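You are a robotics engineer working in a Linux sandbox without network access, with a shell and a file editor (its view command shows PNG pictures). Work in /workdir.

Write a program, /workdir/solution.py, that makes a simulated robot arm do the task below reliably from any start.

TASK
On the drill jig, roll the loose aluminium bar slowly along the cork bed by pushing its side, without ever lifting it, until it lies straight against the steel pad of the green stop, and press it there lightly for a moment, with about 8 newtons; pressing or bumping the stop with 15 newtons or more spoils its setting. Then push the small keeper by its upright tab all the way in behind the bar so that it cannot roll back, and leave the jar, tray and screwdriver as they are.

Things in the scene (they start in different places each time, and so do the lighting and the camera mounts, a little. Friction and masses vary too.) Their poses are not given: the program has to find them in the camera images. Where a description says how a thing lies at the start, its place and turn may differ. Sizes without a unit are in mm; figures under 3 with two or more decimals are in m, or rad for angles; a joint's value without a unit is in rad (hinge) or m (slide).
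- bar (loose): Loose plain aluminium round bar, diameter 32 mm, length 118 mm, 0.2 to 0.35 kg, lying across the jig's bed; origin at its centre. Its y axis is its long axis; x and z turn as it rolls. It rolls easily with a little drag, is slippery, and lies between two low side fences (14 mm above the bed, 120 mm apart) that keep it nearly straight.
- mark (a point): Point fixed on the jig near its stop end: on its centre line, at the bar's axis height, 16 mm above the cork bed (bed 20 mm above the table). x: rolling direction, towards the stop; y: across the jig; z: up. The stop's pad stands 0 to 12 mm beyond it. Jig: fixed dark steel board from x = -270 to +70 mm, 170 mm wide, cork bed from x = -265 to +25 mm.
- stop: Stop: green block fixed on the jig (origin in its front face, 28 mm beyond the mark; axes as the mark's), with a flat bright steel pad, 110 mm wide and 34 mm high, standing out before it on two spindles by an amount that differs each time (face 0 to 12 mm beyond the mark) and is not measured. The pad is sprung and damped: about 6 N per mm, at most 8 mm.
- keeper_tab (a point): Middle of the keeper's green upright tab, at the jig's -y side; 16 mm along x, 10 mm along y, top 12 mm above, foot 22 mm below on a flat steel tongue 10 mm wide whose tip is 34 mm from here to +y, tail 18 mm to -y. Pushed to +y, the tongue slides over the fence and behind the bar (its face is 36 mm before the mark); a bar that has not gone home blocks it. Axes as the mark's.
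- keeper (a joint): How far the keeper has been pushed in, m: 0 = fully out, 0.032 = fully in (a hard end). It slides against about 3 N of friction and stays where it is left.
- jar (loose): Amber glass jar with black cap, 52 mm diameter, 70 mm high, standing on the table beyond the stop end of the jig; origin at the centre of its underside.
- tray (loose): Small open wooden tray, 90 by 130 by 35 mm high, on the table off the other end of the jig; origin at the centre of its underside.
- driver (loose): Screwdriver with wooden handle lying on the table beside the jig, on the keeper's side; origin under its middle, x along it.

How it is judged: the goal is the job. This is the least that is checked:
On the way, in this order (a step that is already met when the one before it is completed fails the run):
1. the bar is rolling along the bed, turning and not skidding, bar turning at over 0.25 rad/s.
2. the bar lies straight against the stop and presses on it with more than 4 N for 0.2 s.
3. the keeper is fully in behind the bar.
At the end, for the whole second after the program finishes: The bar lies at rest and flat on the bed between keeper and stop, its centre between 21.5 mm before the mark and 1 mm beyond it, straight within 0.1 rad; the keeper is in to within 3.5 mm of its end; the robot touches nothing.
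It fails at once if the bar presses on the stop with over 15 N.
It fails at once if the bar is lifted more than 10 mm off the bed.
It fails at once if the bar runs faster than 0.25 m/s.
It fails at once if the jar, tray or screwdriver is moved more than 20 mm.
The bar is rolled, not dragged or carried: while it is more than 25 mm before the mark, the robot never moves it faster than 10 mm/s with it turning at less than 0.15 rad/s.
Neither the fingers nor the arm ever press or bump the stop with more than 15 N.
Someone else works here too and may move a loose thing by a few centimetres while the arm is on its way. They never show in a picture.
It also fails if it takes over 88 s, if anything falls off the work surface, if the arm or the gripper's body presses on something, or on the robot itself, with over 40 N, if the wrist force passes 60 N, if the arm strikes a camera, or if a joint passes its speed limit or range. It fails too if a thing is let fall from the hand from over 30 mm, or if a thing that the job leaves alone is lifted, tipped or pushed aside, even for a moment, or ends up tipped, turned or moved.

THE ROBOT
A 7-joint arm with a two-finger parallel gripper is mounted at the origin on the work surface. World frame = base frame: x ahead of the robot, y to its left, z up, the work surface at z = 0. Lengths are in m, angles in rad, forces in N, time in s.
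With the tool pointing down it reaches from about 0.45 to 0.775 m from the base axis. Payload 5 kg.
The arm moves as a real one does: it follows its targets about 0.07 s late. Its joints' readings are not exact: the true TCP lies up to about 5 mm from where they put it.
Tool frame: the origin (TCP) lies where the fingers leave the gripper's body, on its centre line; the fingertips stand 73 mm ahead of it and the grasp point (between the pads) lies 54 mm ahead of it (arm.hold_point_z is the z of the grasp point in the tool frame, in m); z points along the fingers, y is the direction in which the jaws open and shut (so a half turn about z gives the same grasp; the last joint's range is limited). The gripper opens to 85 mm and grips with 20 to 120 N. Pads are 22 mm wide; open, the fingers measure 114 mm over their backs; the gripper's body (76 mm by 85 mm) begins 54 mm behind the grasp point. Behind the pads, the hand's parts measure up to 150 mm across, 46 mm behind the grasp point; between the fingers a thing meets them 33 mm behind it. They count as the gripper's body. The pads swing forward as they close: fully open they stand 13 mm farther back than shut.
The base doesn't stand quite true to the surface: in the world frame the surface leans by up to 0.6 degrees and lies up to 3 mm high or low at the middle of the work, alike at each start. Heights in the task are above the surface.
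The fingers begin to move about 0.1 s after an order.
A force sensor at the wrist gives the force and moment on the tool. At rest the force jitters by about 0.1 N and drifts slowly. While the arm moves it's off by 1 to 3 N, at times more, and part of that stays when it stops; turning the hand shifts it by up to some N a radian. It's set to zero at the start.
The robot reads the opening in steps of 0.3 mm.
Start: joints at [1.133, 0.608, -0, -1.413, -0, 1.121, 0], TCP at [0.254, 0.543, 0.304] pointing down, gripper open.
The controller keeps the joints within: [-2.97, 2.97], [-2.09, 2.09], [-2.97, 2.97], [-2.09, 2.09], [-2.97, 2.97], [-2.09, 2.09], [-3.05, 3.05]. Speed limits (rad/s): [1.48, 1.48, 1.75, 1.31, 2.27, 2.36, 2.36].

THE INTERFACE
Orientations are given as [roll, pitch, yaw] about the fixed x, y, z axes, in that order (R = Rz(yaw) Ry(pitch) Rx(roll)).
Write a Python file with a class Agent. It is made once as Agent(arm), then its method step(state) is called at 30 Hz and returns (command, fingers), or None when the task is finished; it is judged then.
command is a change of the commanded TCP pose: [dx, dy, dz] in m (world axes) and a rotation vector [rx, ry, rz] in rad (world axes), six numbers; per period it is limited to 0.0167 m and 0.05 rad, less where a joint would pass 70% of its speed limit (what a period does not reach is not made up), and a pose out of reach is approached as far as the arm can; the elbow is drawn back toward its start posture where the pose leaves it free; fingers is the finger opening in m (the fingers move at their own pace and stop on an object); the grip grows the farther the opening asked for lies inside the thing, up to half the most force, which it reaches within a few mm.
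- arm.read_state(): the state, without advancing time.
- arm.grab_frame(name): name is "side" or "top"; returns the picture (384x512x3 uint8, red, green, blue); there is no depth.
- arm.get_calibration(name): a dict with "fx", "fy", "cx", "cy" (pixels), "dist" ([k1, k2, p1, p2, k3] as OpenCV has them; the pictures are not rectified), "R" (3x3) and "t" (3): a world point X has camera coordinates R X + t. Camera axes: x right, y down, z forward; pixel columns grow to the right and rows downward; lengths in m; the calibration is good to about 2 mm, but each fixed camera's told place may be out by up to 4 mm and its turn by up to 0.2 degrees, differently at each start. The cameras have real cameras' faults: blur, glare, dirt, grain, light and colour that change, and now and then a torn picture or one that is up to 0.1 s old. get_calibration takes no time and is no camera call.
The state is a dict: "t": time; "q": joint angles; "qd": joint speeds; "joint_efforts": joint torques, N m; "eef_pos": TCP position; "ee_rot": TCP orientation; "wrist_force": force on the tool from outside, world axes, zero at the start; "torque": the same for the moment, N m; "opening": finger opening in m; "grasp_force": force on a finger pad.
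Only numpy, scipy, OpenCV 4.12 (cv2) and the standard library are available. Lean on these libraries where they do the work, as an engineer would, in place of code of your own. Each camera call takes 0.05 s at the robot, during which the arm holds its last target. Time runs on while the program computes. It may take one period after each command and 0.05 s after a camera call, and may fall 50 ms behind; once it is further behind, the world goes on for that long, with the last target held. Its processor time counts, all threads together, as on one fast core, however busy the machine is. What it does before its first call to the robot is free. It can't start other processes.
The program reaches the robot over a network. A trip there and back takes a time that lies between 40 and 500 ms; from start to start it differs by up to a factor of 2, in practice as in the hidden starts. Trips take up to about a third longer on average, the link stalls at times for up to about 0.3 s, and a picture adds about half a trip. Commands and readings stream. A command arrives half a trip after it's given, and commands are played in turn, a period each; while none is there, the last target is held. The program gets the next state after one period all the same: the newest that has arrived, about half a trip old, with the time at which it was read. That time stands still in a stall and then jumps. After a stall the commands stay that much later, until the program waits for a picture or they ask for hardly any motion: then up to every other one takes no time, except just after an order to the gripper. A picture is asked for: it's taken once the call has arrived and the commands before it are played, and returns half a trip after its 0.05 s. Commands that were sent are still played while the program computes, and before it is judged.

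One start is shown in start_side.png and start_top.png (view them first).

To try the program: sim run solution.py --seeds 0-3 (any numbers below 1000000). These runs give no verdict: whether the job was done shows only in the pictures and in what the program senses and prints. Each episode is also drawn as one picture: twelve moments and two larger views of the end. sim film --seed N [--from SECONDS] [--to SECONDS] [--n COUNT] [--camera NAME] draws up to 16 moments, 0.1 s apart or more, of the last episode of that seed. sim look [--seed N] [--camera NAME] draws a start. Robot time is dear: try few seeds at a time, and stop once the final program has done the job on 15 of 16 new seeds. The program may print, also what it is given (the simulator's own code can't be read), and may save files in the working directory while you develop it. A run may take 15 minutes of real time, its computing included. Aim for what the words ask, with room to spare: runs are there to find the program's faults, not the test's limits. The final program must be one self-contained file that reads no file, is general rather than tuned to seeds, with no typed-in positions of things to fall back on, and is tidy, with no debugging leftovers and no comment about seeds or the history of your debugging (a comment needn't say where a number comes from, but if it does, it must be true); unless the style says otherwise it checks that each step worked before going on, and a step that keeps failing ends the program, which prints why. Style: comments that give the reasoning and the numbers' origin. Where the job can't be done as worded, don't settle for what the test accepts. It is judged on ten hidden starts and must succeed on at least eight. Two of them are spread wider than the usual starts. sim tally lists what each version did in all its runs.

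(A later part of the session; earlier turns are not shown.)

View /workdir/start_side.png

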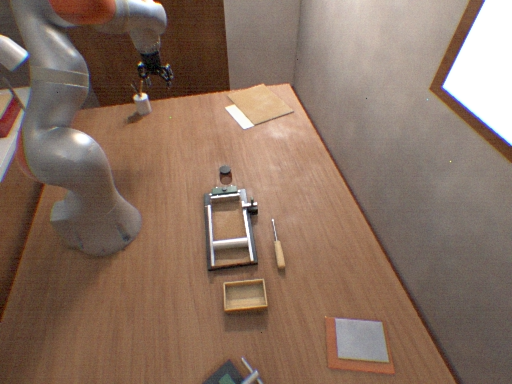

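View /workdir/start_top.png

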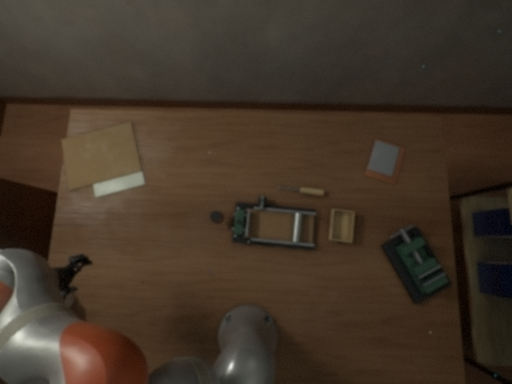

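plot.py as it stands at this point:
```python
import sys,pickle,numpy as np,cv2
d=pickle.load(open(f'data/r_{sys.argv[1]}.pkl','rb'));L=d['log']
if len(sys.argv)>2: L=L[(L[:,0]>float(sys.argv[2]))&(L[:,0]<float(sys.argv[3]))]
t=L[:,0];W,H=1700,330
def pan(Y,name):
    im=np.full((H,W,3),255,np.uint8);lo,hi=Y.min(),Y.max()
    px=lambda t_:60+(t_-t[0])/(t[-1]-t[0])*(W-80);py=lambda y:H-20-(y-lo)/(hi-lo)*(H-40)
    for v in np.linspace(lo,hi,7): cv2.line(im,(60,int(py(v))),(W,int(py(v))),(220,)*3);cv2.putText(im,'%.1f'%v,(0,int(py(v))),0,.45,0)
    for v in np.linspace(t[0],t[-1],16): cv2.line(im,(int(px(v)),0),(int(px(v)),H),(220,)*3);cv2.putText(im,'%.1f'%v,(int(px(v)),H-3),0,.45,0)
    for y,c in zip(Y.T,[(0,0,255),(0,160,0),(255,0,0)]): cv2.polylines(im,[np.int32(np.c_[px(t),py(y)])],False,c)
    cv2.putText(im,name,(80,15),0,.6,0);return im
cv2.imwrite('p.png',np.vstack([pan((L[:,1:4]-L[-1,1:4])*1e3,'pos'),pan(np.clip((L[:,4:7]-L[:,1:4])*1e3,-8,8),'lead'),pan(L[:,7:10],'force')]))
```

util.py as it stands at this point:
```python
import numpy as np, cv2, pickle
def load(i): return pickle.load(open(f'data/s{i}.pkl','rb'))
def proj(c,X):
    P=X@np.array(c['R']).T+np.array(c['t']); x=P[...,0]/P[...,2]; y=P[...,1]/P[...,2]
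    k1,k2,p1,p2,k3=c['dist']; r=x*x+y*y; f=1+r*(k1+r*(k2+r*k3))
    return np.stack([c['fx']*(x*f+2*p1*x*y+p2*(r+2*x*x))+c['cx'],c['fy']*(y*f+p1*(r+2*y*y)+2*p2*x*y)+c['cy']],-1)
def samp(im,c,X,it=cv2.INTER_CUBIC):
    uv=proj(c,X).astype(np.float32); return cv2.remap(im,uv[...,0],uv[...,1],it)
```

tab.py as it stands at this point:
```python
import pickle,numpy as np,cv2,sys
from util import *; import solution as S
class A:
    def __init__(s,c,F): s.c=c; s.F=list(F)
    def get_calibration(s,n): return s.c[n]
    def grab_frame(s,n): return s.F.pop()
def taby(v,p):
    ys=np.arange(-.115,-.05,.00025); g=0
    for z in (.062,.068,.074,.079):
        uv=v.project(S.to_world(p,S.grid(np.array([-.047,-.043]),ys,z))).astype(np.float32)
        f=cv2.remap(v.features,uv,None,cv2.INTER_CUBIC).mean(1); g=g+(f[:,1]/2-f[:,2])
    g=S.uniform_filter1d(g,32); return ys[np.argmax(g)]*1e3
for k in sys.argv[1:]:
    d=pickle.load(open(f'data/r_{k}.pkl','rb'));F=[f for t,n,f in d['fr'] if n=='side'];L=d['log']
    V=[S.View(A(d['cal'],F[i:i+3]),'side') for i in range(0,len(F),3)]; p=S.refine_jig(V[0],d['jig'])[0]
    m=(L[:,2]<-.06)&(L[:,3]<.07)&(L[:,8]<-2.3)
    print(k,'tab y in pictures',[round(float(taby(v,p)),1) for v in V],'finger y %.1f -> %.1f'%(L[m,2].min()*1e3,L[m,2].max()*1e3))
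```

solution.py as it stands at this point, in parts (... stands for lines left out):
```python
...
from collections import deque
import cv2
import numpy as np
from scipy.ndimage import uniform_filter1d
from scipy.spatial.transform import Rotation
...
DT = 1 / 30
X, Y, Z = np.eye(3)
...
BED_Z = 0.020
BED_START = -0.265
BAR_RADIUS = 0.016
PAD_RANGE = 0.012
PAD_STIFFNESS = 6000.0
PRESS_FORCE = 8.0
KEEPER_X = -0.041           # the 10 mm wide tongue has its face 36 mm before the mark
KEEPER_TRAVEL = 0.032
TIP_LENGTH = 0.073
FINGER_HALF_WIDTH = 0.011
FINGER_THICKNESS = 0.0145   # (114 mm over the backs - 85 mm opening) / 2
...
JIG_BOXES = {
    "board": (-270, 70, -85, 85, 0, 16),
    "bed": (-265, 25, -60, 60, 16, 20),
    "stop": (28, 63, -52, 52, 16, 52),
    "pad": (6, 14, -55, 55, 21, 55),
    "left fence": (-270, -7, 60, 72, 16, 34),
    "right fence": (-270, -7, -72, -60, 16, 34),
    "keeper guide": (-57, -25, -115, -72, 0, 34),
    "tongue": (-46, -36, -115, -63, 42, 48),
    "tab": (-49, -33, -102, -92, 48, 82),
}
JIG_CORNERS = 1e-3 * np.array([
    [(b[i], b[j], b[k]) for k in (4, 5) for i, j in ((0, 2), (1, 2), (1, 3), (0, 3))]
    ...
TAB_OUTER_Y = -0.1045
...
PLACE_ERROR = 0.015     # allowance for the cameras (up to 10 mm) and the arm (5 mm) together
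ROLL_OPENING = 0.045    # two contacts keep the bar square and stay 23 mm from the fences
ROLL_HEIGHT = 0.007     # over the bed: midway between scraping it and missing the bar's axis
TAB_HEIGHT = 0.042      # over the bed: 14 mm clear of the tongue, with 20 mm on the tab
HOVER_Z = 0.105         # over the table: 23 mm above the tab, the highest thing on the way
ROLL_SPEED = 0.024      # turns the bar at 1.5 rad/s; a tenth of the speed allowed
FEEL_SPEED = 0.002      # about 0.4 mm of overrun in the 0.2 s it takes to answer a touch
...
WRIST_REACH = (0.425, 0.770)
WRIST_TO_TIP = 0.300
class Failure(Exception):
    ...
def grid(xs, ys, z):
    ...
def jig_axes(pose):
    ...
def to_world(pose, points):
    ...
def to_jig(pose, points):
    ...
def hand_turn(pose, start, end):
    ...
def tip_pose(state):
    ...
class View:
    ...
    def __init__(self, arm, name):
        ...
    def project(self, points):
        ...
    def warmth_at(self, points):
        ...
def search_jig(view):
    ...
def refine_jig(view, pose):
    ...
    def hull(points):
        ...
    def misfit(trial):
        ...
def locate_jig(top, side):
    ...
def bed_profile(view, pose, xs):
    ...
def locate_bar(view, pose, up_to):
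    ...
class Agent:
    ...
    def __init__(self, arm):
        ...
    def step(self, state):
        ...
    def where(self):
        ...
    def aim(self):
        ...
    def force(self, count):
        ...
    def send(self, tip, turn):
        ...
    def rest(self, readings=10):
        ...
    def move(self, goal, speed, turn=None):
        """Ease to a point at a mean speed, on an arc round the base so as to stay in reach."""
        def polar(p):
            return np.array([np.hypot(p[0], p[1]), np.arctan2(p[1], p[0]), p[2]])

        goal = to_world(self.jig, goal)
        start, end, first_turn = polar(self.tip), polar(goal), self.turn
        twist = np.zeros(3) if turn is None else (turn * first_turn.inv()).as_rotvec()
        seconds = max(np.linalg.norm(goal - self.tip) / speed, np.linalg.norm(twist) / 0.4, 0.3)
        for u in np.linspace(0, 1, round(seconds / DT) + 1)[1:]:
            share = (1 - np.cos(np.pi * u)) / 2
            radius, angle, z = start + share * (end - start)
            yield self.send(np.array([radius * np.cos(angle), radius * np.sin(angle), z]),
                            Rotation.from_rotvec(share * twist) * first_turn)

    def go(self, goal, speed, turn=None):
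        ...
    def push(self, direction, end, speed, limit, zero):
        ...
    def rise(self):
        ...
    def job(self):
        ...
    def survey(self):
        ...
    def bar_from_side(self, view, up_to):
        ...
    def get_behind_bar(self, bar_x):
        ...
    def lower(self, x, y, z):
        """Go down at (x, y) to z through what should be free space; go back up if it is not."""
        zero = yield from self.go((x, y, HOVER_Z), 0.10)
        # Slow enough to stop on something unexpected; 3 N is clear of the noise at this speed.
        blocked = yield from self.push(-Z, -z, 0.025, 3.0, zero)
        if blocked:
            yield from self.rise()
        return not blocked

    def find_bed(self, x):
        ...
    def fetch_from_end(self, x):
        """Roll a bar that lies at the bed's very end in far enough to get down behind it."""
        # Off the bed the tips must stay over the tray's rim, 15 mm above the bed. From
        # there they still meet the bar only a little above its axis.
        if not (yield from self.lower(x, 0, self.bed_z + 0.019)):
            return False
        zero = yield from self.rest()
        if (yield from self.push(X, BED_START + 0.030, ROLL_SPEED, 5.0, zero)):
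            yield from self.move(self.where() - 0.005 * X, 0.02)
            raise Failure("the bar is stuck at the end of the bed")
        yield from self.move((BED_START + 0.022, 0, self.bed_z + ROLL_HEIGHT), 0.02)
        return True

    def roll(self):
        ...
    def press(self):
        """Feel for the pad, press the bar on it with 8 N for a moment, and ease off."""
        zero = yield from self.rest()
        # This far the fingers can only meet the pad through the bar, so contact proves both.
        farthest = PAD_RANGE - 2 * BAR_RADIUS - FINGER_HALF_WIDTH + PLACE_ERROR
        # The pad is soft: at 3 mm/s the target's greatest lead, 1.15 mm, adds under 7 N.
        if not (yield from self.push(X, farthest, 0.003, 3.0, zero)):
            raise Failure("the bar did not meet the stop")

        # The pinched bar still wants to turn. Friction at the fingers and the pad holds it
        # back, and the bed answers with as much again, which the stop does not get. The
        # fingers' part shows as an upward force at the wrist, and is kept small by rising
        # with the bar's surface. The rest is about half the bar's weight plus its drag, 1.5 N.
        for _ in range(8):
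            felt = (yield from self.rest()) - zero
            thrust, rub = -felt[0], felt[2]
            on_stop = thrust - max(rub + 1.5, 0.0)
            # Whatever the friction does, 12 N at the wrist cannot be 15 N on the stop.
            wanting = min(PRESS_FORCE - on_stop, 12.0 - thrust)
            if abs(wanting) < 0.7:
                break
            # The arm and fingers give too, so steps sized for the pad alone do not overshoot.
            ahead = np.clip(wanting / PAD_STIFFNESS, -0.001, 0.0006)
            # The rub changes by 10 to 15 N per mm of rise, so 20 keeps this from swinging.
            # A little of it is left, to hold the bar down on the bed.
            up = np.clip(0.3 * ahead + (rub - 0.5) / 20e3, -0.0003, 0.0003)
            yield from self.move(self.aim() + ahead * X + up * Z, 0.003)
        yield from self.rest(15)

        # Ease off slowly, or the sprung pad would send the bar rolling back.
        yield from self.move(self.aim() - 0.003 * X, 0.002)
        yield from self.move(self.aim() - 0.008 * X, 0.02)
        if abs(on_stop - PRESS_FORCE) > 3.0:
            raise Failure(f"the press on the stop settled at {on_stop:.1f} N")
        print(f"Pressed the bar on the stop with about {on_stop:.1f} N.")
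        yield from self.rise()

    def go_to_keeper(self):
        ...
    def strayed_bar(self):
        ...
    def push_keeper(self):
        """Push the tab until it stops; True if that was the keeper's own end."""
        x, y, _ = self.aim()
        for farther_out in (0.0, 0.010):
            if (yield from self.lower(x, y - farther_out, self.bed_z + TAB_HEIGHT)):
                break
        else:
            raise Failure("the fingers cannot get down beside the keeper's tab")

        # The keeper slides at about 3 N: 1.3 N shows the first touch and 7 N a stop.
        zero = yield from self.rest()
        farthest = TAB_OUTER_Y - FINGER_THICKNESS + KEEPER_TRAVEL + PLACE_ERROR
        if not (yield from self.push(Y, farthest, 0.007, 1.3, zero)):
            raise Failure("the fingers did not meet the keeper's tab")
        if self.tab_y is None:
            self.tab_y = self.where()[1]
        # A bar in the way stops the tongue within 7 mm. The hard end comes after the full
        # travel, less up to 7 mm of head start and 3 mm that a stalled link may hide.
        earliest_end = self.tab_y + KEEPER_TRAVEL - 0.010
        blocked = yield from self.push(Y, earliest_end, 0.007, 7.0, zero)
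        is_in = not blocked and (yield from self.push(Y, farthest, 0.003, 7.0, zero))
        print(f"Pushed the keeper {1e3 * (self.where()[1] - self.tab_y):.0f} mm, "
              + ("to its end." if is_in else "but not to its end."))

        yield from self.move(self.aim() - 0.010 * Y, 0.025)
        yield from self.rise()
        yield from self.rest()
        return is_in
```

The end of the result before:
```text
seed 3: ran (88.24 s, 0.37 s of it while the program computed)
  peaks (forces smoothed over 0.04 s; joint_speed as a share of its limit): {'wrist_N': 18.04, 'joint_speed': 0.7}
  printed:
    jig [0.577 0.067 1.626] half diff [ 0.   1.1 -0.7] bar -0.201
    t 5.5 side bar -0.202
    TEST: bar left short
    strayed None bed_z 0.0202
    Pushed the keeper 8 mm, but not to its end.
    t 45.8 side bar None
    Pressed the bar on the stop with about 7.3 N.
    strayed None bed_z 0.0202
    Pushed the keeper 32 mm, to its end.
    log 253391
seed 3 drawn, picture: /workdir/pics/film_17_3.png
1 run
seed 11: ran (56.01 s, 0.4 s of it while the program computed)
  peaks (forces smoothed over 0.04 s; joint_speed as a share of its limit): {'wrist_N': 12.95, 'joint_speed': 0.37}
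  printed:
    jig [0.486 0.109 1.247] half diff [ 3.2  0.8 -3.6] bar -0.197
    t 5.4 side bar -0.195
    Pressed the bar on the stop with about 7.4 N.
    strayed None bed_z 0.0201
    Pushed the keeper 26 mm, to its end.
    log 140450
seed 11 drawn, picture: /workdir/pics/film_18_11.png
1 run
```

```bash
cd /workdir; python3 plot.py 253391
```

View /workdir/p.png

View /workdir/pics/film_18_11.png

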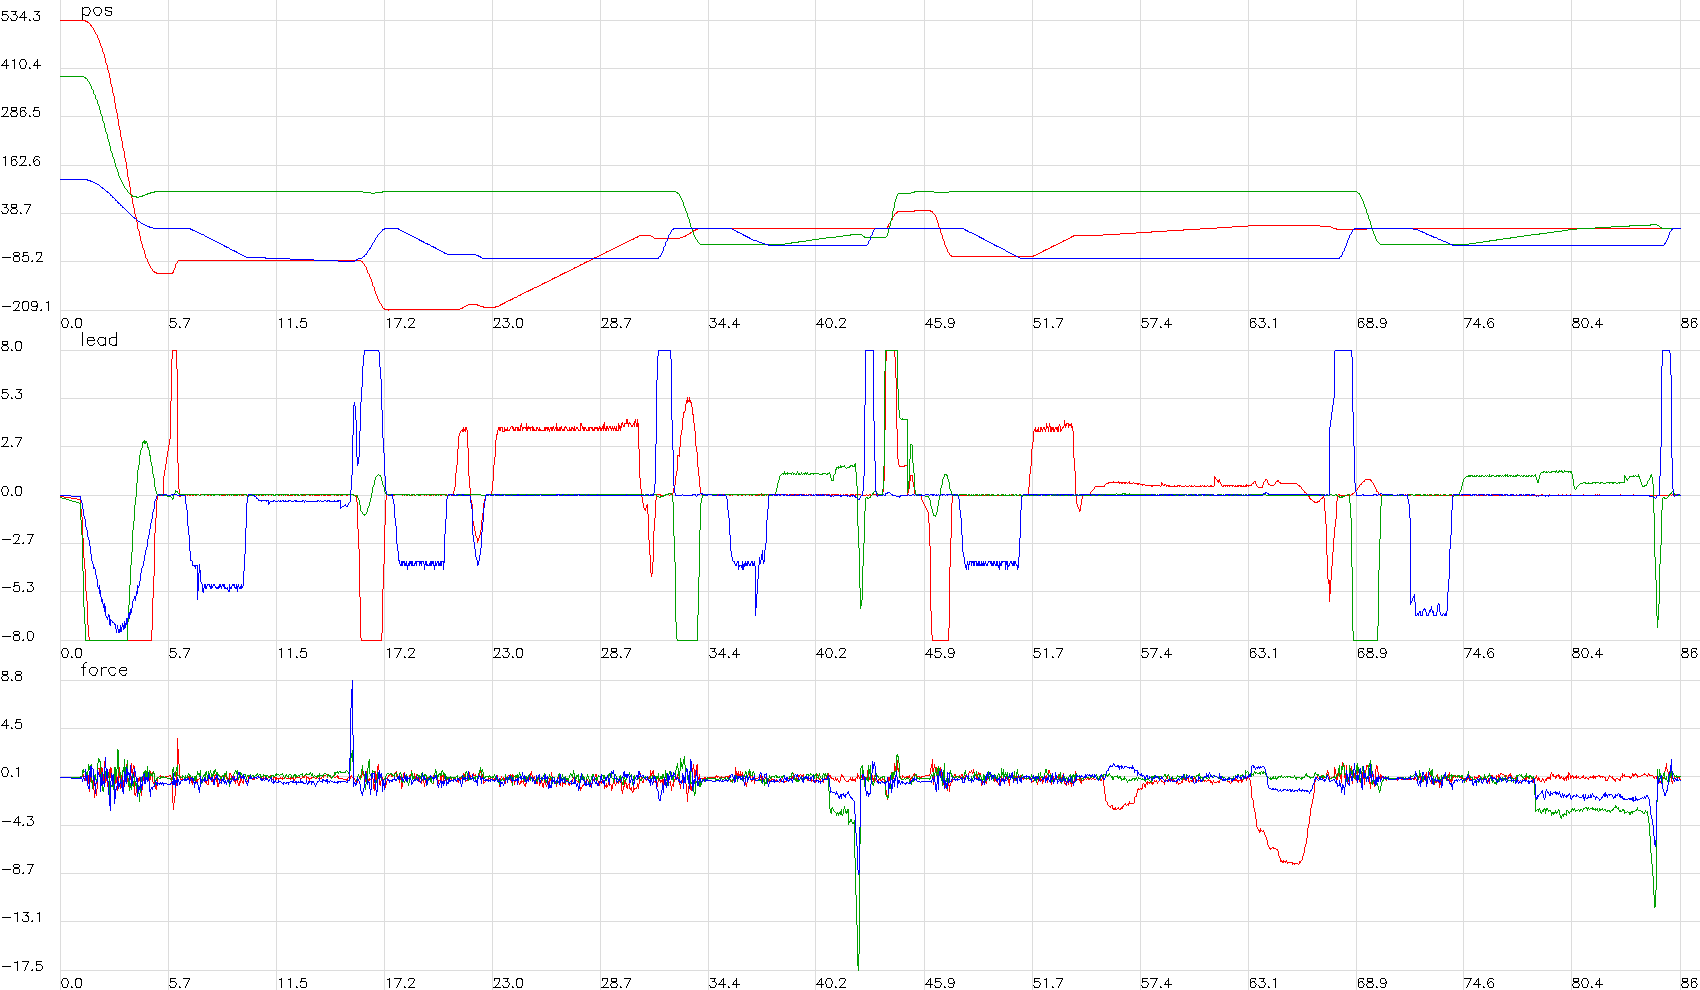

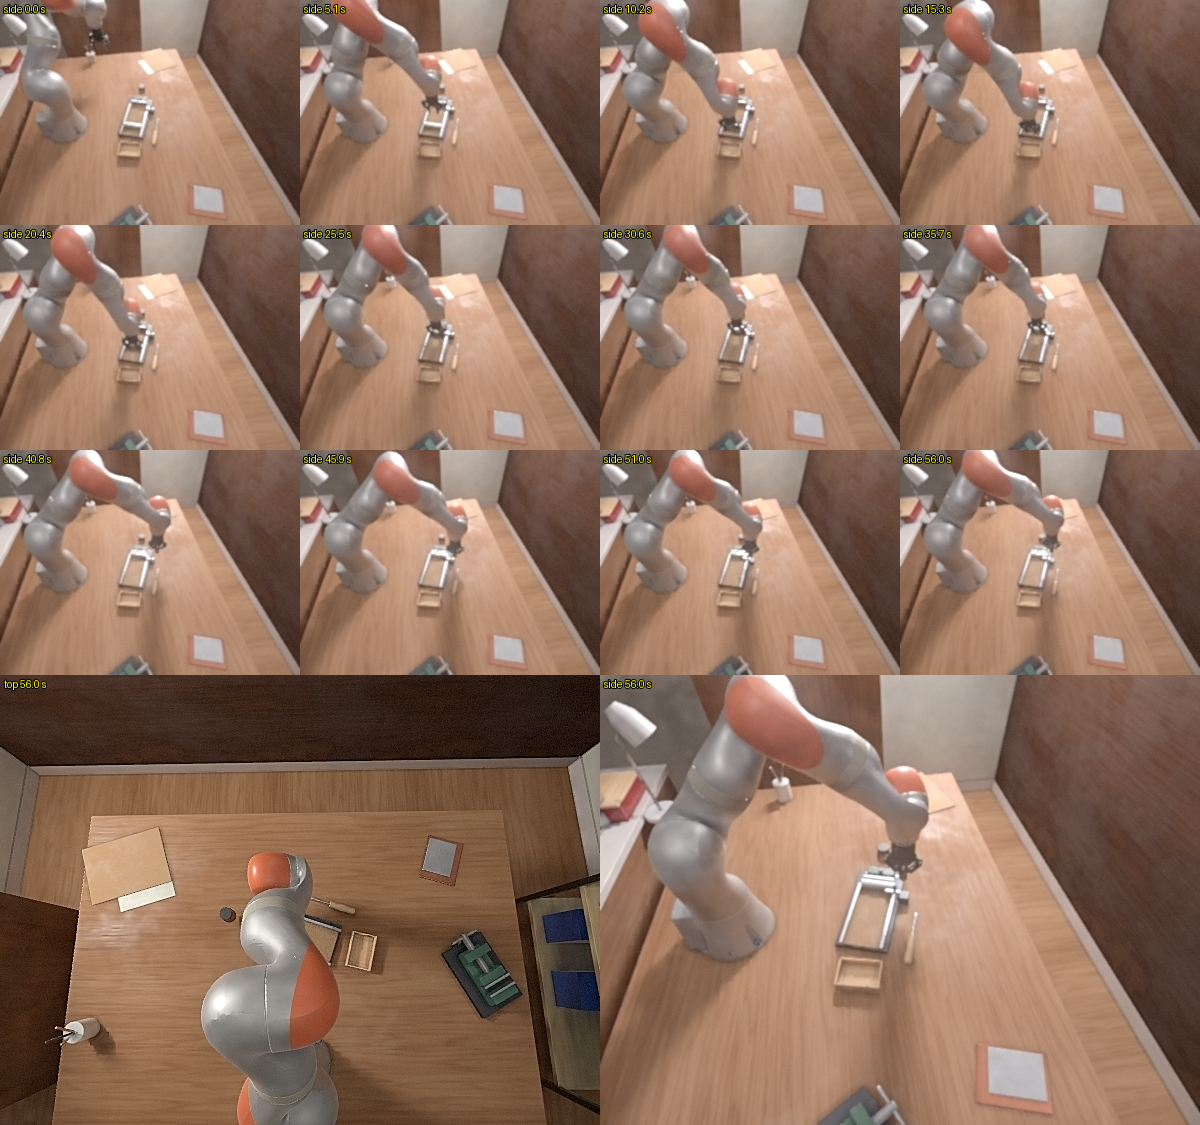

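```bash
cd /workdir; python3 - <<'E'
s=open('solution.py').read()
def r(a,b):
    global s
    assert s.count(a)==1,a; s=s.replace(a,b)
r('''        # Off the bed the tips must''','''        yield from self.rise()      # the bed was touched ahead of the bar, so cross over it
        # Off the bed the tips must''')
r('''        seconds = max(np.linalg.norm(goal - self.tip) / speed, np.linalg.norm(twist) / 0.4, 0.3)
''','''        length = np.linalg.norm(goal - self.tip)
        # The root keeps the acceleration near 0.5 m/s^2 at most; turns average 0.4 rad/s.
        seconds = max(length / speed, 3.2 * np.sqrt(length), np.linalg.norm(twist) / 0.4, 0.3)
''')
r("self.push(X, farthest, 0.003, 3.0, zero)","self.push(X, farthest, 0.003, 4.0, zero)")
r("0.3 * ahead +","0.15 * ahead +")
r("stops the tongue within 7 mm.","stops the tongue within 10 mm.")
open('solution.py','w').write(s)
E
cat solution.py shim.py > dev.py; sim run dev.py --seeds 20-24 | tee out1.txt
cat > summ.py <<'E'
import pickle,numpy as np,cv2,sys,re
from util import *; import solution as S
o=[]
for k in re.findall(r'log (\d+)',open(sys.argv[1]).read()):
  d=pickle.load(open(f'data/r_{k}.pkl','rb'));F=[f for t,n,f in d['fr'] if n=='side'];L=d['log']
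  X=S.to_world(d['jig'],S.grid(np.arange(-.42,.22,.0014),np.arange(.1,-.2,-.0014),.036))
  o.append(np.hstack([samp(np.median(F[i:i+3],0).astype(np.uint8),d['cal']['side'],X)[...,::-1] for i in (0,3,6,len(F)-3)]))
  low=(L[:,3]<.035)&(abs(L[:,2])<.01); r=low&(L[:,1]>-.13)&(L[:,1]<-.06); p=low&(L[:,7]<-2); i=np.argmin(np.where(low,L[:,7],0))
  z=low&(L[:,1]<L[low,1].min()+.001)&(abs(L[:,9])<1.5); m=(L[:,2]<-.06)&(L[:,3]<.07)&(L[:,8]<-2.3)
  print(k,'roll F',(L[r,7:10].mean(0)-L[z,7:10].mean(0)).round(2),'press x %.1f..%.1f'%(L[p,1].min()*1e3,L[p,1].max()*1e3),'peak',L[i,7:10].round(1),'dur %.1f'%np.ptp(L[p,0]),'keeper %.1f -> %.1f'%(L[m,2].min()*1e3,L[m,2].max()*1e3),'q4 %.2f q7 %.2f'%(L[:,13].min(),L[:,16].min()))
cv2.imwrite('z.png',np.vstack(o))
E
python3 summ.py out1.txt
```

View /workdir/z.png

```text
seed 20: ran (57.87 s, 0.37 s of it while the program computed)
  peaks (forces smoothed over 0.04 s; joint_speed as a share of its limit): {'wrist_N': 11.53, 'joint_speed': 0.45}
  printed:
    jig [0.55  0.108 1.587] half diff [-0.1  0.   1.2] bar -0.172
    t 5.4 side bar -0.173
    Pressed the bar on the stop with about 7.5 N.
    strayed None bed_z 0.0200
    Pushed the keeper 29 mm, to its end.
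    log 494791
seed 21: ran (55.93 s, 0.33 s of it while the program computed)
  peaks (forces smoothed over 0.04 s; joint_speed as a share of its limit): {'wrist_N': 12.5, 'joint_speed': 0.39}
  printed:
    jig [0.515 0.098 1.28 ] half diff [-3.  -3.4  0.7] bar -0.153
    t 5.2 side bar -0.152
    Pressed the bar on the stop with about 7.3 N.
    strayed None bed_z 0.0201
    Pushed the keeper 30 mm, to its end.
    log 350216
seed 22: ran (57.75 s, 0.38 s of it while the program computed)
  peaks (forces smoothed over 0.04 s; joint_speed as a share of its limit): {'wrist_N': 12.98, 'joint_speed': 0.43}
  printed:
    jig [0.538 0.018 1.673] half diff [-1.6 -0.1  3.4] bar -0.168
    t 5.8 side bar -0.169
    Pressed the bar on the stop with about 7.3 N.
    strayed None bed_z 0.0198
    Pushed the keeper 30 mm, to its end.
    log 136278
seed 23: ran (59.0 s, 0.33 s of it while the program computed)
  peaks (forces smoothed over 0.04 s; joint_speed as a share of its limit): {'wrist_N': 12.42, 'joint_speed': 0.37}
  printed:
    jig [0.501 0.137 1.295] half diff [-3.3 -0.3  0.4] bar -0.151
    t 4.9 side bar -0.15
    Pressed the bar on the stop with about 7.5 N.
    strayed None bed_z 0.0202
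    Pushed the keeper 32 mm, to its end.
    log 445288
seed 24: ran (55.9 s, 0.29 s of it while the program computed)
  peaks (forces smoothed over 0.04 s; joint_speed as a share of its limit): {'wrist_N': 13.76, 'joint_speed': 0.52}
  printed:
    jig [0.603 0.098 1.572] half diff [ 0.8 -6.3  0.4] bar -0.158
    t 5.2 side bar -0.159
    Pressed the bar on the stop with about 7.4 N.
    strayed None bed_z 0.0200
    Pushed the keeper 28 mm, to its end.
    log 221335
seed 20 drawn, picture: /workdir/pics/film_23_20.png
seed 21 drawn, picture: /workdir/pics/film_23_21.png
seed 22 drawn, picture: /workdir/pics/film_23_22.png
seed 23 drawn, picture: /workdir/pics/film_23_23.png
seed 24 drawn, picture: /workdir/pics/film_23_24.png
5 run
494791 roll F [-0.49 -0.18 -0.01] press x -36.7..-34.8 peak [-9.1  0.1 -0.3] dur 3.8 keeper -116.2 -> -86.6 q4 -1.66 q7 -1.83
350216 roll F [-0.35  0.09 -0.06] press x -40.4..-38.8 peak [-8.9 -1.3 -0.2] dur 3.5 keeper -117.0 -> -87.3 q4 -1.94 q7 -1.55
136278 roll F [-0.59  0.05  0.34] press x -42.6..-41.0 peak [-9.2  0.4  0. ] dur 4.0 keeper -117.0 -> -87.0 q4 -1.69 q7 -2.05
445288 roll F [-0.36 -0.05  0.04] press x -35.4..-34.0 peak [-9.  -1.2 -0.1] dur 3.4 keeper -122.0 -> -89.8 q4 -1.99 q7 -1.49
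221335 roll F [-0.28 -0.06 -0.01] press x -41.8..-40.1 peak [-9.3 -0.4 -0.1] dur 4.0 keeper -118.3 -> -89.8 q4 -1.49 q7 -1.79
```

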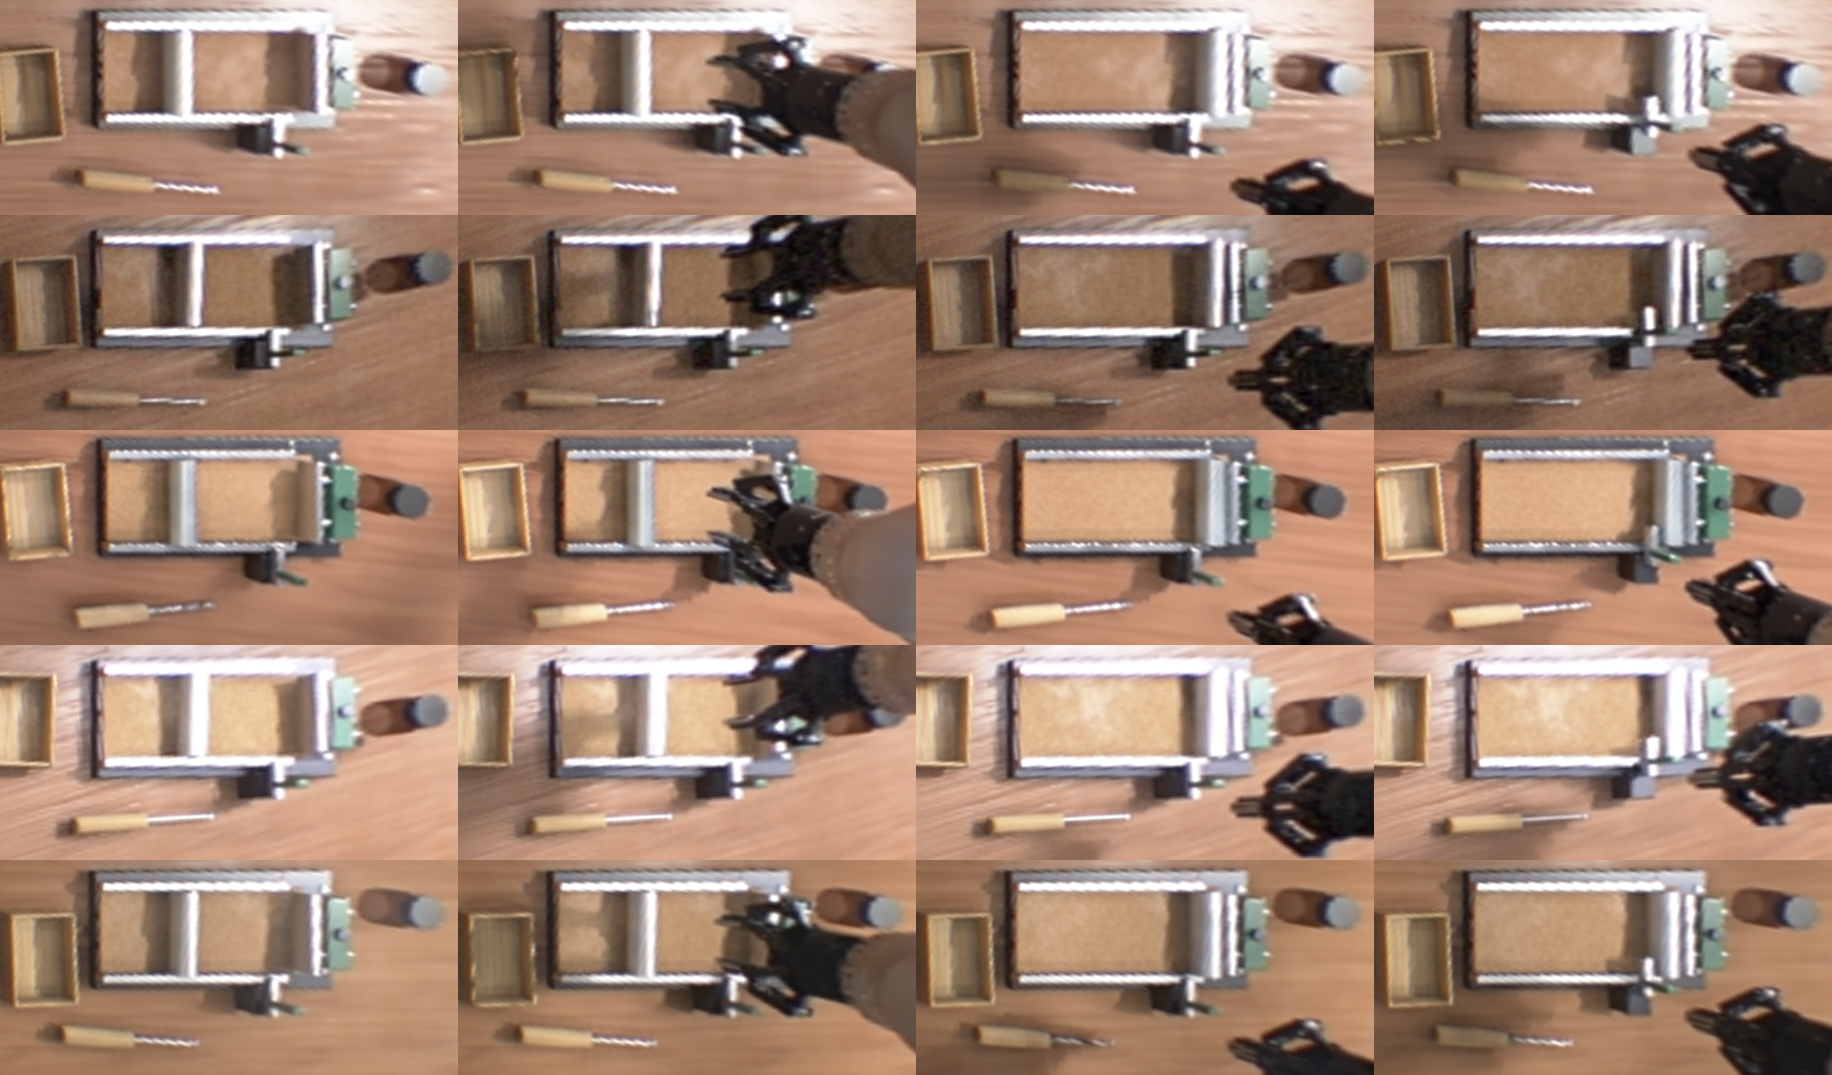

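```bash
cd /workdir; python3 - <<'E'
s=open('solution.py').read()
a="        # Slow enough to stop on something unexpected; 3 N is clear of the noise at this speed.\n"
assert a in s
s=s.replace(a,"        # 3 N is clear of the noise. It is a last guard only: at this speed the overrun is 4 mm.\n")
open('solution.py','w').write(s)
E
sed -n '/# ---- the job/,$p' solution.py; sim run solution.py --seeds 100-107 | grep -v drawn
```

```text
    # ---- the job

    def job(self):
        try:
            bar_x = self.survey()
            for _ in range(2):      # there is time for one second try
                yield from self.get_behind_bar(bar_x)
                yield from self.roll()
                yield from self.press()
                yield from self.go_to_keeper()
                bar_x = self.strayed_bar()
                if bar_x is None:
                    if (yield from self.push_keeper()):
                        return
                    bar_x = KEEPER_X    # only a bar that lies about here blocks the tongue
            raise Failure("the keeper could not be put in behind the bar")
        except Failure as why:
            print(f"Gave up: {why}.")
            if self.jig is not None:
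                yield from self.rise()

    def survey(self):
        """Find the jig while the arm hides nothing; return the bar's x."""
        for _ in range(4):
            top, side = View(self.arm, "top"), View(self.arm, "side")
            poses = locate_jig(top, side)
            if poses is None:
                continue
            top_jig, self.side_jig = poses
            self.jig = np.mean(poses, axis=0)   # the cameras' errors are independent
            bar_x = locate_bar(top, top_jig, KEEPER_X)
            if bar_x is None:
                bar_x = self.bar_from_side(side, KEEPER_X)
            if bar_x is not None:
                return bar_x
        raise Failure("the jig and the bar are not to be found in the pictures")

    def bar_from_side(self, view, up_to):
        # From the side the bar's lower part takes on the cork's colour, and the grey band
        # lies 8 mm (+-2) beyond where the top camera puts it.
        x = locate_bar(view, self.side_jig, min(up_to, KEEPER_X))
        return None if x is None else x - 0.008

    def get_behind_bar(self, bar_x):
        """Bring the fingertips down to rolling height behind the bar."""
        turn = hand_turn(self.jig, BED_START * X, KEEPER_X * X)
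        # A leaning hand has one tip lower: narrow the jaws to keep that within about 4 mm.
        # On a second try they stay shut, to pass the tongue wherever it stands.
        self.fingers = min(self.fingers, 0.003 / max(abs(turn.apply(Y)[2]), 0.01))
        for _ in range(3):
            # The bar may be moved while the arm is on its way, so look again at the last
            # moment. The arm hides it from the top camera, but with the hand a little
            # ahead of it the side camera sees in underneath.
            yield from self.go((bar_x + 0.045, 0, HOVER_Z), 0.18, turn)
            seen = self.bar_from_side(View(self.arm, "side"), bar_x + 0.070)
            bar_x = bar_x if seen is None else seen

            # Land 45 mm clear of the bar if the bed is long enough, and never closer than
            # the errors allow.
            touching = bar_x - BAR_RADIUS - FINGER_HALF_WIDTH
            x = min(max(touching - 0.045, BED_START + PLACE_ERROR), touching - PLACE_ERROR)
            on_bed = x > BED_START + 0.003
            if not (yield from self.find_bed(x if on_bed else bar_x + 0.080)):
                continue
            if on_bed or (yield from self.fetch_from_end(x)):
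                return
        raise Failure("the fingers cannot get down to the bed behind the bar")

    def lower(self, x, y, z):
        """Go down at (x, y) to z through what should be free space; go back up if it is not."""
        zero = yield from self.go((x, y, HOVER_Z), 0.10)
        # 3 N is clear of the noise. It is a last guard only: at this speed the overrun is 4 mm.
        blocked = yield from self.push(-Z, -z, 0.025, 3.0, zero)
        if blocked:
            yield from self.rise()
        return not blocked

    def find_bed(self, x):
        """Reach rolling height at x. The heights may be out by 9 mm, so touch the bed once."""
        if self.bed_z is not None:
            return (yield from self.lower(x, 0, self.bed_z + ROLL_HEIGHT))
        if not (yield from self.lower(x, 0, BED_Z + 0.010)):
            return False
        zero = yield from self.rest()
        if not (yield from self.push(-Z, -(BED_Z - 0.013), FEEL_SPEED, 1.5, zero)):
            yield from self.rise()
            return False
        self.bed_z = self.where()[2]
        yield from self.move((x, 0, self.bed_z + ROLL_HEIGHT), 0.025)
        return True

    def fetch_from_end(self, x):
        """Roll a bar that lies at the bed's very end in far enough to get down behind it."""
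        yield from self.rise()      # the bed was touched ahead of the bar, so cross over it
        # Off the bed the tips must stay over the tray's rim, 15 mm above the bed. From
        # there they still meet the bar only a little above its axis.
        if not (yield from self.lower(x, 0, self.bed_z + 0.019)):
            return False
        zero = yield from self.rest()
        if (yield from self.push(X, BED_START + 0.030, ROLL_SPEED, 5.0, zero)):
            yield from self.move(self.where() - 0.005 * X, 0.02)
            raise Failure("the bar is stuck at the end of the bed")
        yield from self.move((BED_START + 0.022, 0, self.bed_z + ROLL_HEIGHT), 0.02)
        return True

    def roll(self):
        """Roll the bar up to where the pad could first meet it, and let go of it."""
        end = -2 * BAR_RADIUS - FINGER_HALF_WIDTH - PLACE_ERROR
        for _ in range(3):
            zero = yield from self.rest()
            # Rolling takes under 1 N, so 4 N is a jam or, right at the end, the pad.
            stuck = yield from self.push(X, end, ROLL_SPEED, 4.0, zero)
            reached = self.where()[0]
            yield from self.move((reached - (0.004 if stuck else 0.001), 0, self.aim()[2]), 0.02)
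            if reached > end - 0.006:
                return
        raise Failure("the bar jams on its way along the bed")

    def press(self):
        """Feel for the pad, press the bar on it with 8 N for a moment, and ease off."""
        zero = yield from self.rest()
        # This far the fingers can only meet the pad through the bar, so contact proves both.
        farthest = PAD_RANGE - 2 * BAR_RADIUS - FINGER_HALF_WIDTH + PLACE_ERROR
        # The pad is soft: at 3 mm/s the target's greatest lead, 1.15 mm, adds under 7 N.
        if not (yield from self.push(X, farthest, 0.003, 4.0, zero)):
            raise Failure("the bar did not meet the stop")

        # The pinched bar still wants to turn. Friction at the fingers and the pad holds it
        # back, and the bed answers with as much again, which the stop does not get. The
        # fingers' part shows as an upward force at the wrist, and is kept small by rising
        # with the bar's surface. The rest is about half the bar's weight plus its drag, 1.5 N.
        for _ in range(8):
            felt = (yield from self.rest()) - zero
            thrust, rub = -felt[0], felt[2]
            on_stop = thrust - max(rub + 1.5, 0.0)
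            # Whatever the friction does, 12 N at the wrist cannot be 15 N on the stop.
            wanting = min(PRESS_FORCE - on_stop, 12.0 - thrust)
            if abs(wanting) < 0.7:
                break
            # The arm and fingers give too, so steps sized for the pad alone do not overshoot.
            ahead = np.clip(wanting / PAD_STIFFNESS, -0.001, 0.0006)
            # The rub changes by 10 to 15 N per mm of rise, so 20 keeps this from swinging.
            # A little of it is left, to hold the bar down on the bed.
            up = np.clip(0.15 * ahead + (rub - 0.5) / 20e3, -0.0003, 0.0003)
            yield from self.move(self.aim() + ahead * X + up * Z, 0.003)
        yield from self.rest(15)

        # Ease off slowly, or the sprung pad would send the bar rolling back.
        yield from self.move(self.aim() - 0.003 * X, 0.002)
        yield from self.move(self.aim() - 0.008 * X, 0.02)
        if abs(on_stop - PRESS_FORCE) > 3.0:
            raise Failure(f"the press on the stop settled at {on_stop:.1f} N")
        print(f"Pressed the bar on the stop with about {on_stop:.1f} N.")
        yield from self.rise()

    def go_to_keeper(self):
        """Hover with shut fingers outside the tab, clear of it by more than the errors."""
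        self.fingers = 0.0
        start = np.array([KEEPER_X, TAB_OUTER_Y - FINGER_THICKNESS - PLACE_ERROR - 0.002, HOVER_Z])
        yield from self.go(start, 0.10, hand_turn(self.jig, start, start + 0.06 * Y))

    def strayed_bar(self):
        """The bar's x if it is seen to have left the stop, else None."""
        view = View(self.arm, "side")
        # Seen from the side, the grey top of a bar that is home lies about over the mark.
        if bed_profile(view, self.side_jig, np.arange(-0.012, 0.008, 0.001)).min() < 0.1:
            return None
        x = self.bar_from_side(view, KEEPER_X)
        if x is None or bed_profile(view, self.side_jig, x + np.arange(0, 0.03, 0.001)).min() > 0.1:
            return None
        return x

    def push_keeper(self):
        """Push the tab until it stops; True if that was the keeper's own end."""
        x, y, _ = self.aim()
        for farther_out in (0.0, 0.010):
            if (yield from self.lower(x, y - farther_out, self.bed_z + TAB_HEIGHT)):
                break
        else:
            raise Failure("the fingers cannot get down beside the keeper's tab")

        # The keeper slides at about 3 N: 1.3 N shows the first touch and 7 N a stop.
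        zero = yield from self.rest()
        farthest = TAB_OUTER_Y - FINGER_THICKNESS + KEEPER_TRAVEL + PLACE_ERROR
        if not (yield from self.push(Y, farthest, 0.007, 1.3, zero)):
            raise Failure("the fingers did not meet the keeper's tab")
        if self.tab_y is None:
            self.tab_y = self.where()[1]
        # A bar in the way stops the tongue within 10 mm. The hard end comes after the full
        # travel, less up to 7 mm of head start and 3 mm that a stalled link may hide.
        earliest_end = self.tab_y + KEEPER_TRAVEL - 0.010
        blocked = yield from self.push(Y, earliest_end, 0.007, 7.0, zero)
        is_in = not blocked and (yield from self.push(Y, farthest, 0.003, 7.0, zero))
        print(f"Pushed the keeper {1e3 * (self.where()[1] - self.tab_y):.0f} mm, "
              + ("to its end." if is_in else "but not to its end."))

        yield from self.move(self.aim() - 0.010 * Y, 0.025)
        yield from self.rise()
        yield from self.rest()
        return is_in
seed 100: ran (56.26 s, 0.37 s of it while the program computed)
  peaks (forces smoothed over 0.04 s; joint_speed as a share of its limit): {'wrist_N': 12.83, 'joint_speed': 0.41}
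  printed:
    Pressed the bar on the stop with about 7.6 N.
    Pushed the keeper 26 mm, to its end.
seed 101: ran (56.93 s, 0.31 s of it while the program computed)
  peaks (forces smoothed over 0.04 s; joint_speed as a share of its limit): {'wrist_N': 13.14, 'joint_speed': 0.46}
  printed:
    Pressed the bar on the stop with about 7.4 N.
    Pushed the keeper 29 mm, to its end.
seed 102: ran (52.78 s, 0.3 s of it while the program computed)
  peaks (forces smoothed over 0.04 s; joint_speed as a share of its limit): {'wrist_N': 11.22, 'joint_speed': 0.46}
  printed:
    Pressed the bar on the stop with about 7.4 N.
    Pushed the keeper 27 mm, to its end.
seed 103: ran (54.42 s, 0.38 s of it while the program computed)
  peaks (forces smoothed over 0.04 s; joint_speed as a share of its limit): {'wrist_N': 11.89, 'joint_speed': 0.38}
  printed:
    Pressed the bar on the stop with about 7.3 N.
    Pushed the keeper 31 mm, to its end.
seed 104: ran (54.07 s, 0.39 s of it while the program computed)
  peaks (forces smoothed over 0.04 s; joint_speed as a share of its limit): {'wrist_N': 10.74, 'joint_speed': 0.42}
  printed:
    Pressed the bar on the stop with about 7.6 N.
    Pushed the keeper 29 mm, to its end.
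seed 105: ran (57.22 s, 0.36 s of it while the program computed)
  peaks (forces smoothed over 0.04 s; joint_speed as a share of its limit): {'wrist_N': 12.52, 'joint_speed': 0.41}
  printed:
    Pressed the bar on the stop with about 7.5 N.
    Pushed the keeper 28 mm, to its end.
seed 106: ran (55.92 s, 0.32 s of it while the program computed)
  peaks (forces smoothed over 0.04 s; joint_speed as a share of its limit): {'wrist_N': 11.47, 'joint_speed': 0.37}
  printed:
    Pressed the bar on the stop with about 7.7 N.
    Pushed the keeper 32 mm, to its end.
seed 107: ran (60.18 s, 0.3 s of it while the program computed)
  peaks (forces smoothed over 0.04 s; joint_speed as a share of its limit): {'wrist_N': 12.04, 'joint_speed': 0.5}
  printed:
    Pressed the bar on the stop with about 7.5 N.
    Pushed the keeper 30 mm, to its end.
8 run
```

```bash
cd /workdir; sim run solution.py --seeds 108-115 | grep -v drawn; python3 -c "
import cv2,glob,numpy as np
o=[]
for s in range(100,116):
  im=cv2.imread(glob.glob(f'pics/film_*_{s}.png')[0])
  a=cv2.resize(im[75:195,100:190],(240,320),interpolation=cv2.INTER_CUBIC); b=cv2.resize(im[675+150:675+390,800:980],(240,320),interpolation=cv2.INTER_CUBIC)
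  c=np.hstack([a,b]);cv2.putText(c,str(s),(5,310),0,.7,(255,255,255),2);o.append(c)
cv2.imwrite('z.png',np.vstack([np.hstack(o[i:i+4]) for i in range(0,16,4)]))"; sim tally
```

View /workdir/z.png

```text
seed 108: ran (57.12 s, 0.35 s of it while the program computed)
  peaks (forces smoothed over 0.04 s; joint_speed as a share of its limit): {'wrist_N': 10.09, 'joint_speed': 0.42}
  printed:
    Pressed the bar on the stop with about 7.5 N.
    Pushed the keeper 32 mm, to its end.
seed 109: ran (56.18 s, 0.33 s of it while the program computed)
  peaks (forces smoothed over 0.04 s; joint_speed as a share of its limit): {'wrist_N': 13.49, 'joint_speed': 0.56}
  printed:
    Pressed the bar on the stop with about 7.4 N.
    Pushed the keeper 29 mm, to its end.
seed 110: ran (55.82 s, 0.31 s of it while the program computed)
  peaks (forces smoothed over 0.04 s; joint_speed as a share of its limit): {'wrist_N': 11.01, 'joint_speed': 0.43}
  printed:
    Pressed the bar on the stop with about 7.3 N.
    Pushed the keeper 27 mm, to its end.
seed 111: ran (55.13 s, 0.33 s of it while the program computed)
  peaks (forces smoothed over 0.04 s; joint_speed as a share of its limit): {'wrist_N': 11.28, 'joint_speed': 0.51}
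  printed:
    Pressed the bar on the stop with about 7.5 N.
    Pushed the keeper 27 mm, to its end.
seed 112: ran (56.71 s, 0.35 s of it while the program computed)
  peaks (forces smoothed over 0.04 s; joint_speed as a share of its limit): {'wrist_N': 12.18, 'joint_speed': 0.38}
  printed:
    Pressed the bar on the stop with about 7.6 N.
    Pushed the keeper 31 mm, to its end.
seed 113: ran (54.74 s, 0.36 s of it while the program computed)
  peaks (forces smoothed over 0.04 s; joint_speed as a share of its limit): {'wrist_N': 12.81, 'joint_speed': 0.41}
  printed:
    Pressed the bar on the stop with about 7.4 N.
    Pushed the keeper 27 mm, to its end.
seed 114: ran (58.57 s, 0.35 s of it while the program computed)
  peaks (forces smoothed over 0.04 s; joint_speed as a share of its limit): {'wrist_N': 12.05, 'joint_speed': 0.37}
  printed:
    Pressed the bar on the stop with about 7.6 N.
    Pushed the keeper 29 mm, to its end.
seed 115: ran (58.7 s, 0.4 s of it while the program computed)
  peaks (forces smoothed over 0.04 s; joint_speed as a share of its limit): {'wrist_N': 13.0, 'joint_speed': 0.51}
  printed:
    Pressed the bar on the stop with about 7.6 N.
    Pushed the keeper 31 mm, to its end.
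8 run
version 1, grab.py: 12 runs, on seeds 0-11; peak wrist force 0 N, highest fall 0 mm, largest shift of a thing to be left alone 0 mm
version 2, dev.py: 1 runs, on seeds 0; peak wrist force 26 N, highest fall 0 mm, largest shift of a thing to be left alone 0 mm
version 3, dev.py: 3 runs, on seeds 1,5,11; peak wrist force 19 N, highest fall 0 mm, largest shift of a thing to be left alone 0 mm
version 4, dev2.py: 1 runs, on seeds 3; peak wrist force 18 N, highest fall 0 mm, largest shift of a thing to be left alone 0 mm
version 5, dev.py: 1 runs, on seeds 11; peak wrist force 13 N, highest fall 0 mm, largest shift of a thing to be left alone 0 mm
version 6, dev.py: 5 runs, on seeds 20-24; peak wrist force 14 N, highest fall 0 mm, largest shift of a thing to be left alone 0 mm
version 7, solution.py as it stands: 16 runs, on seeds 100-115; peak wrist force 14 N, highest fall 0 mm, largest shift of a thing to be left alone 0 mm
```

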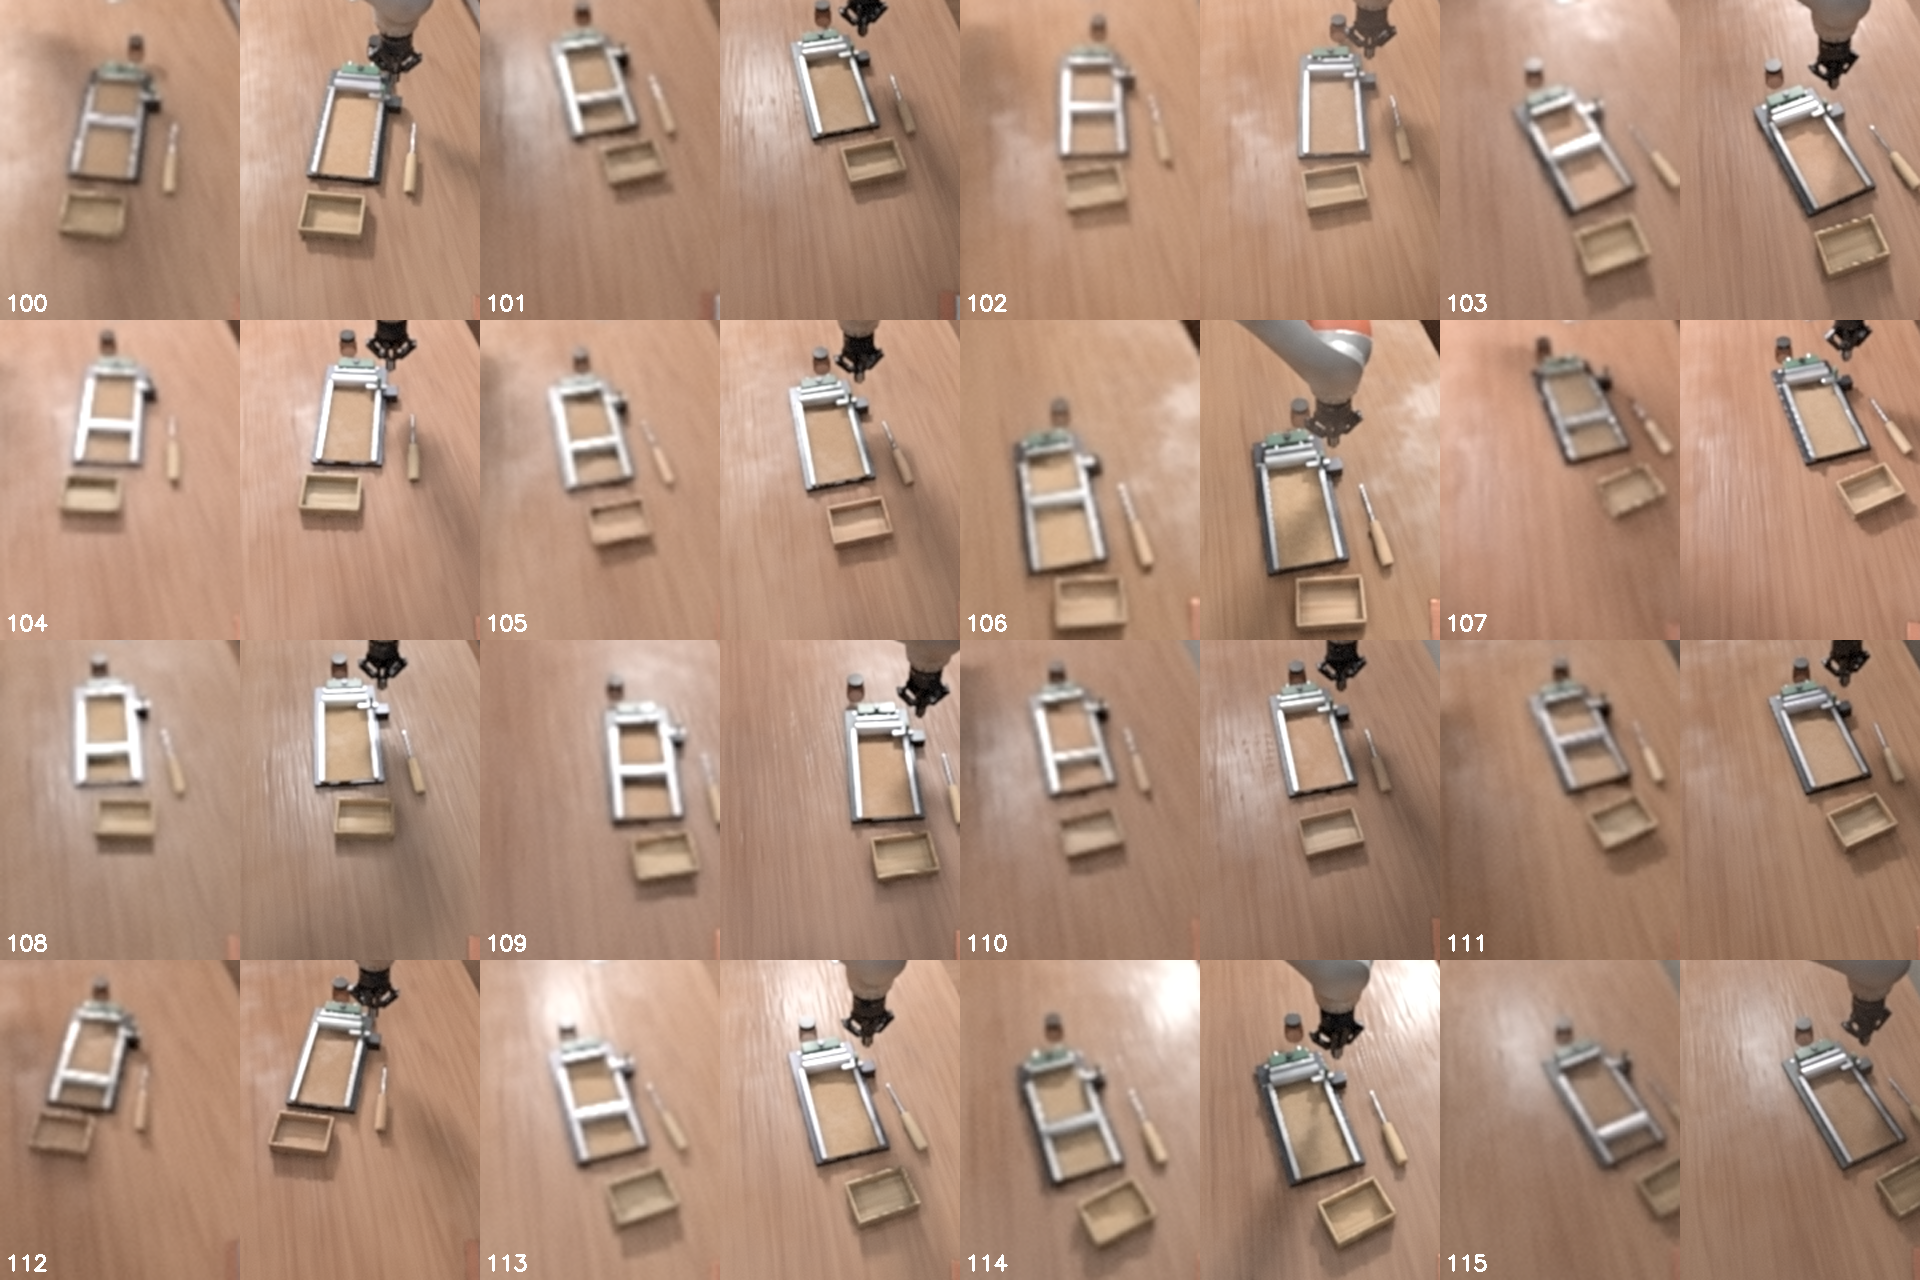

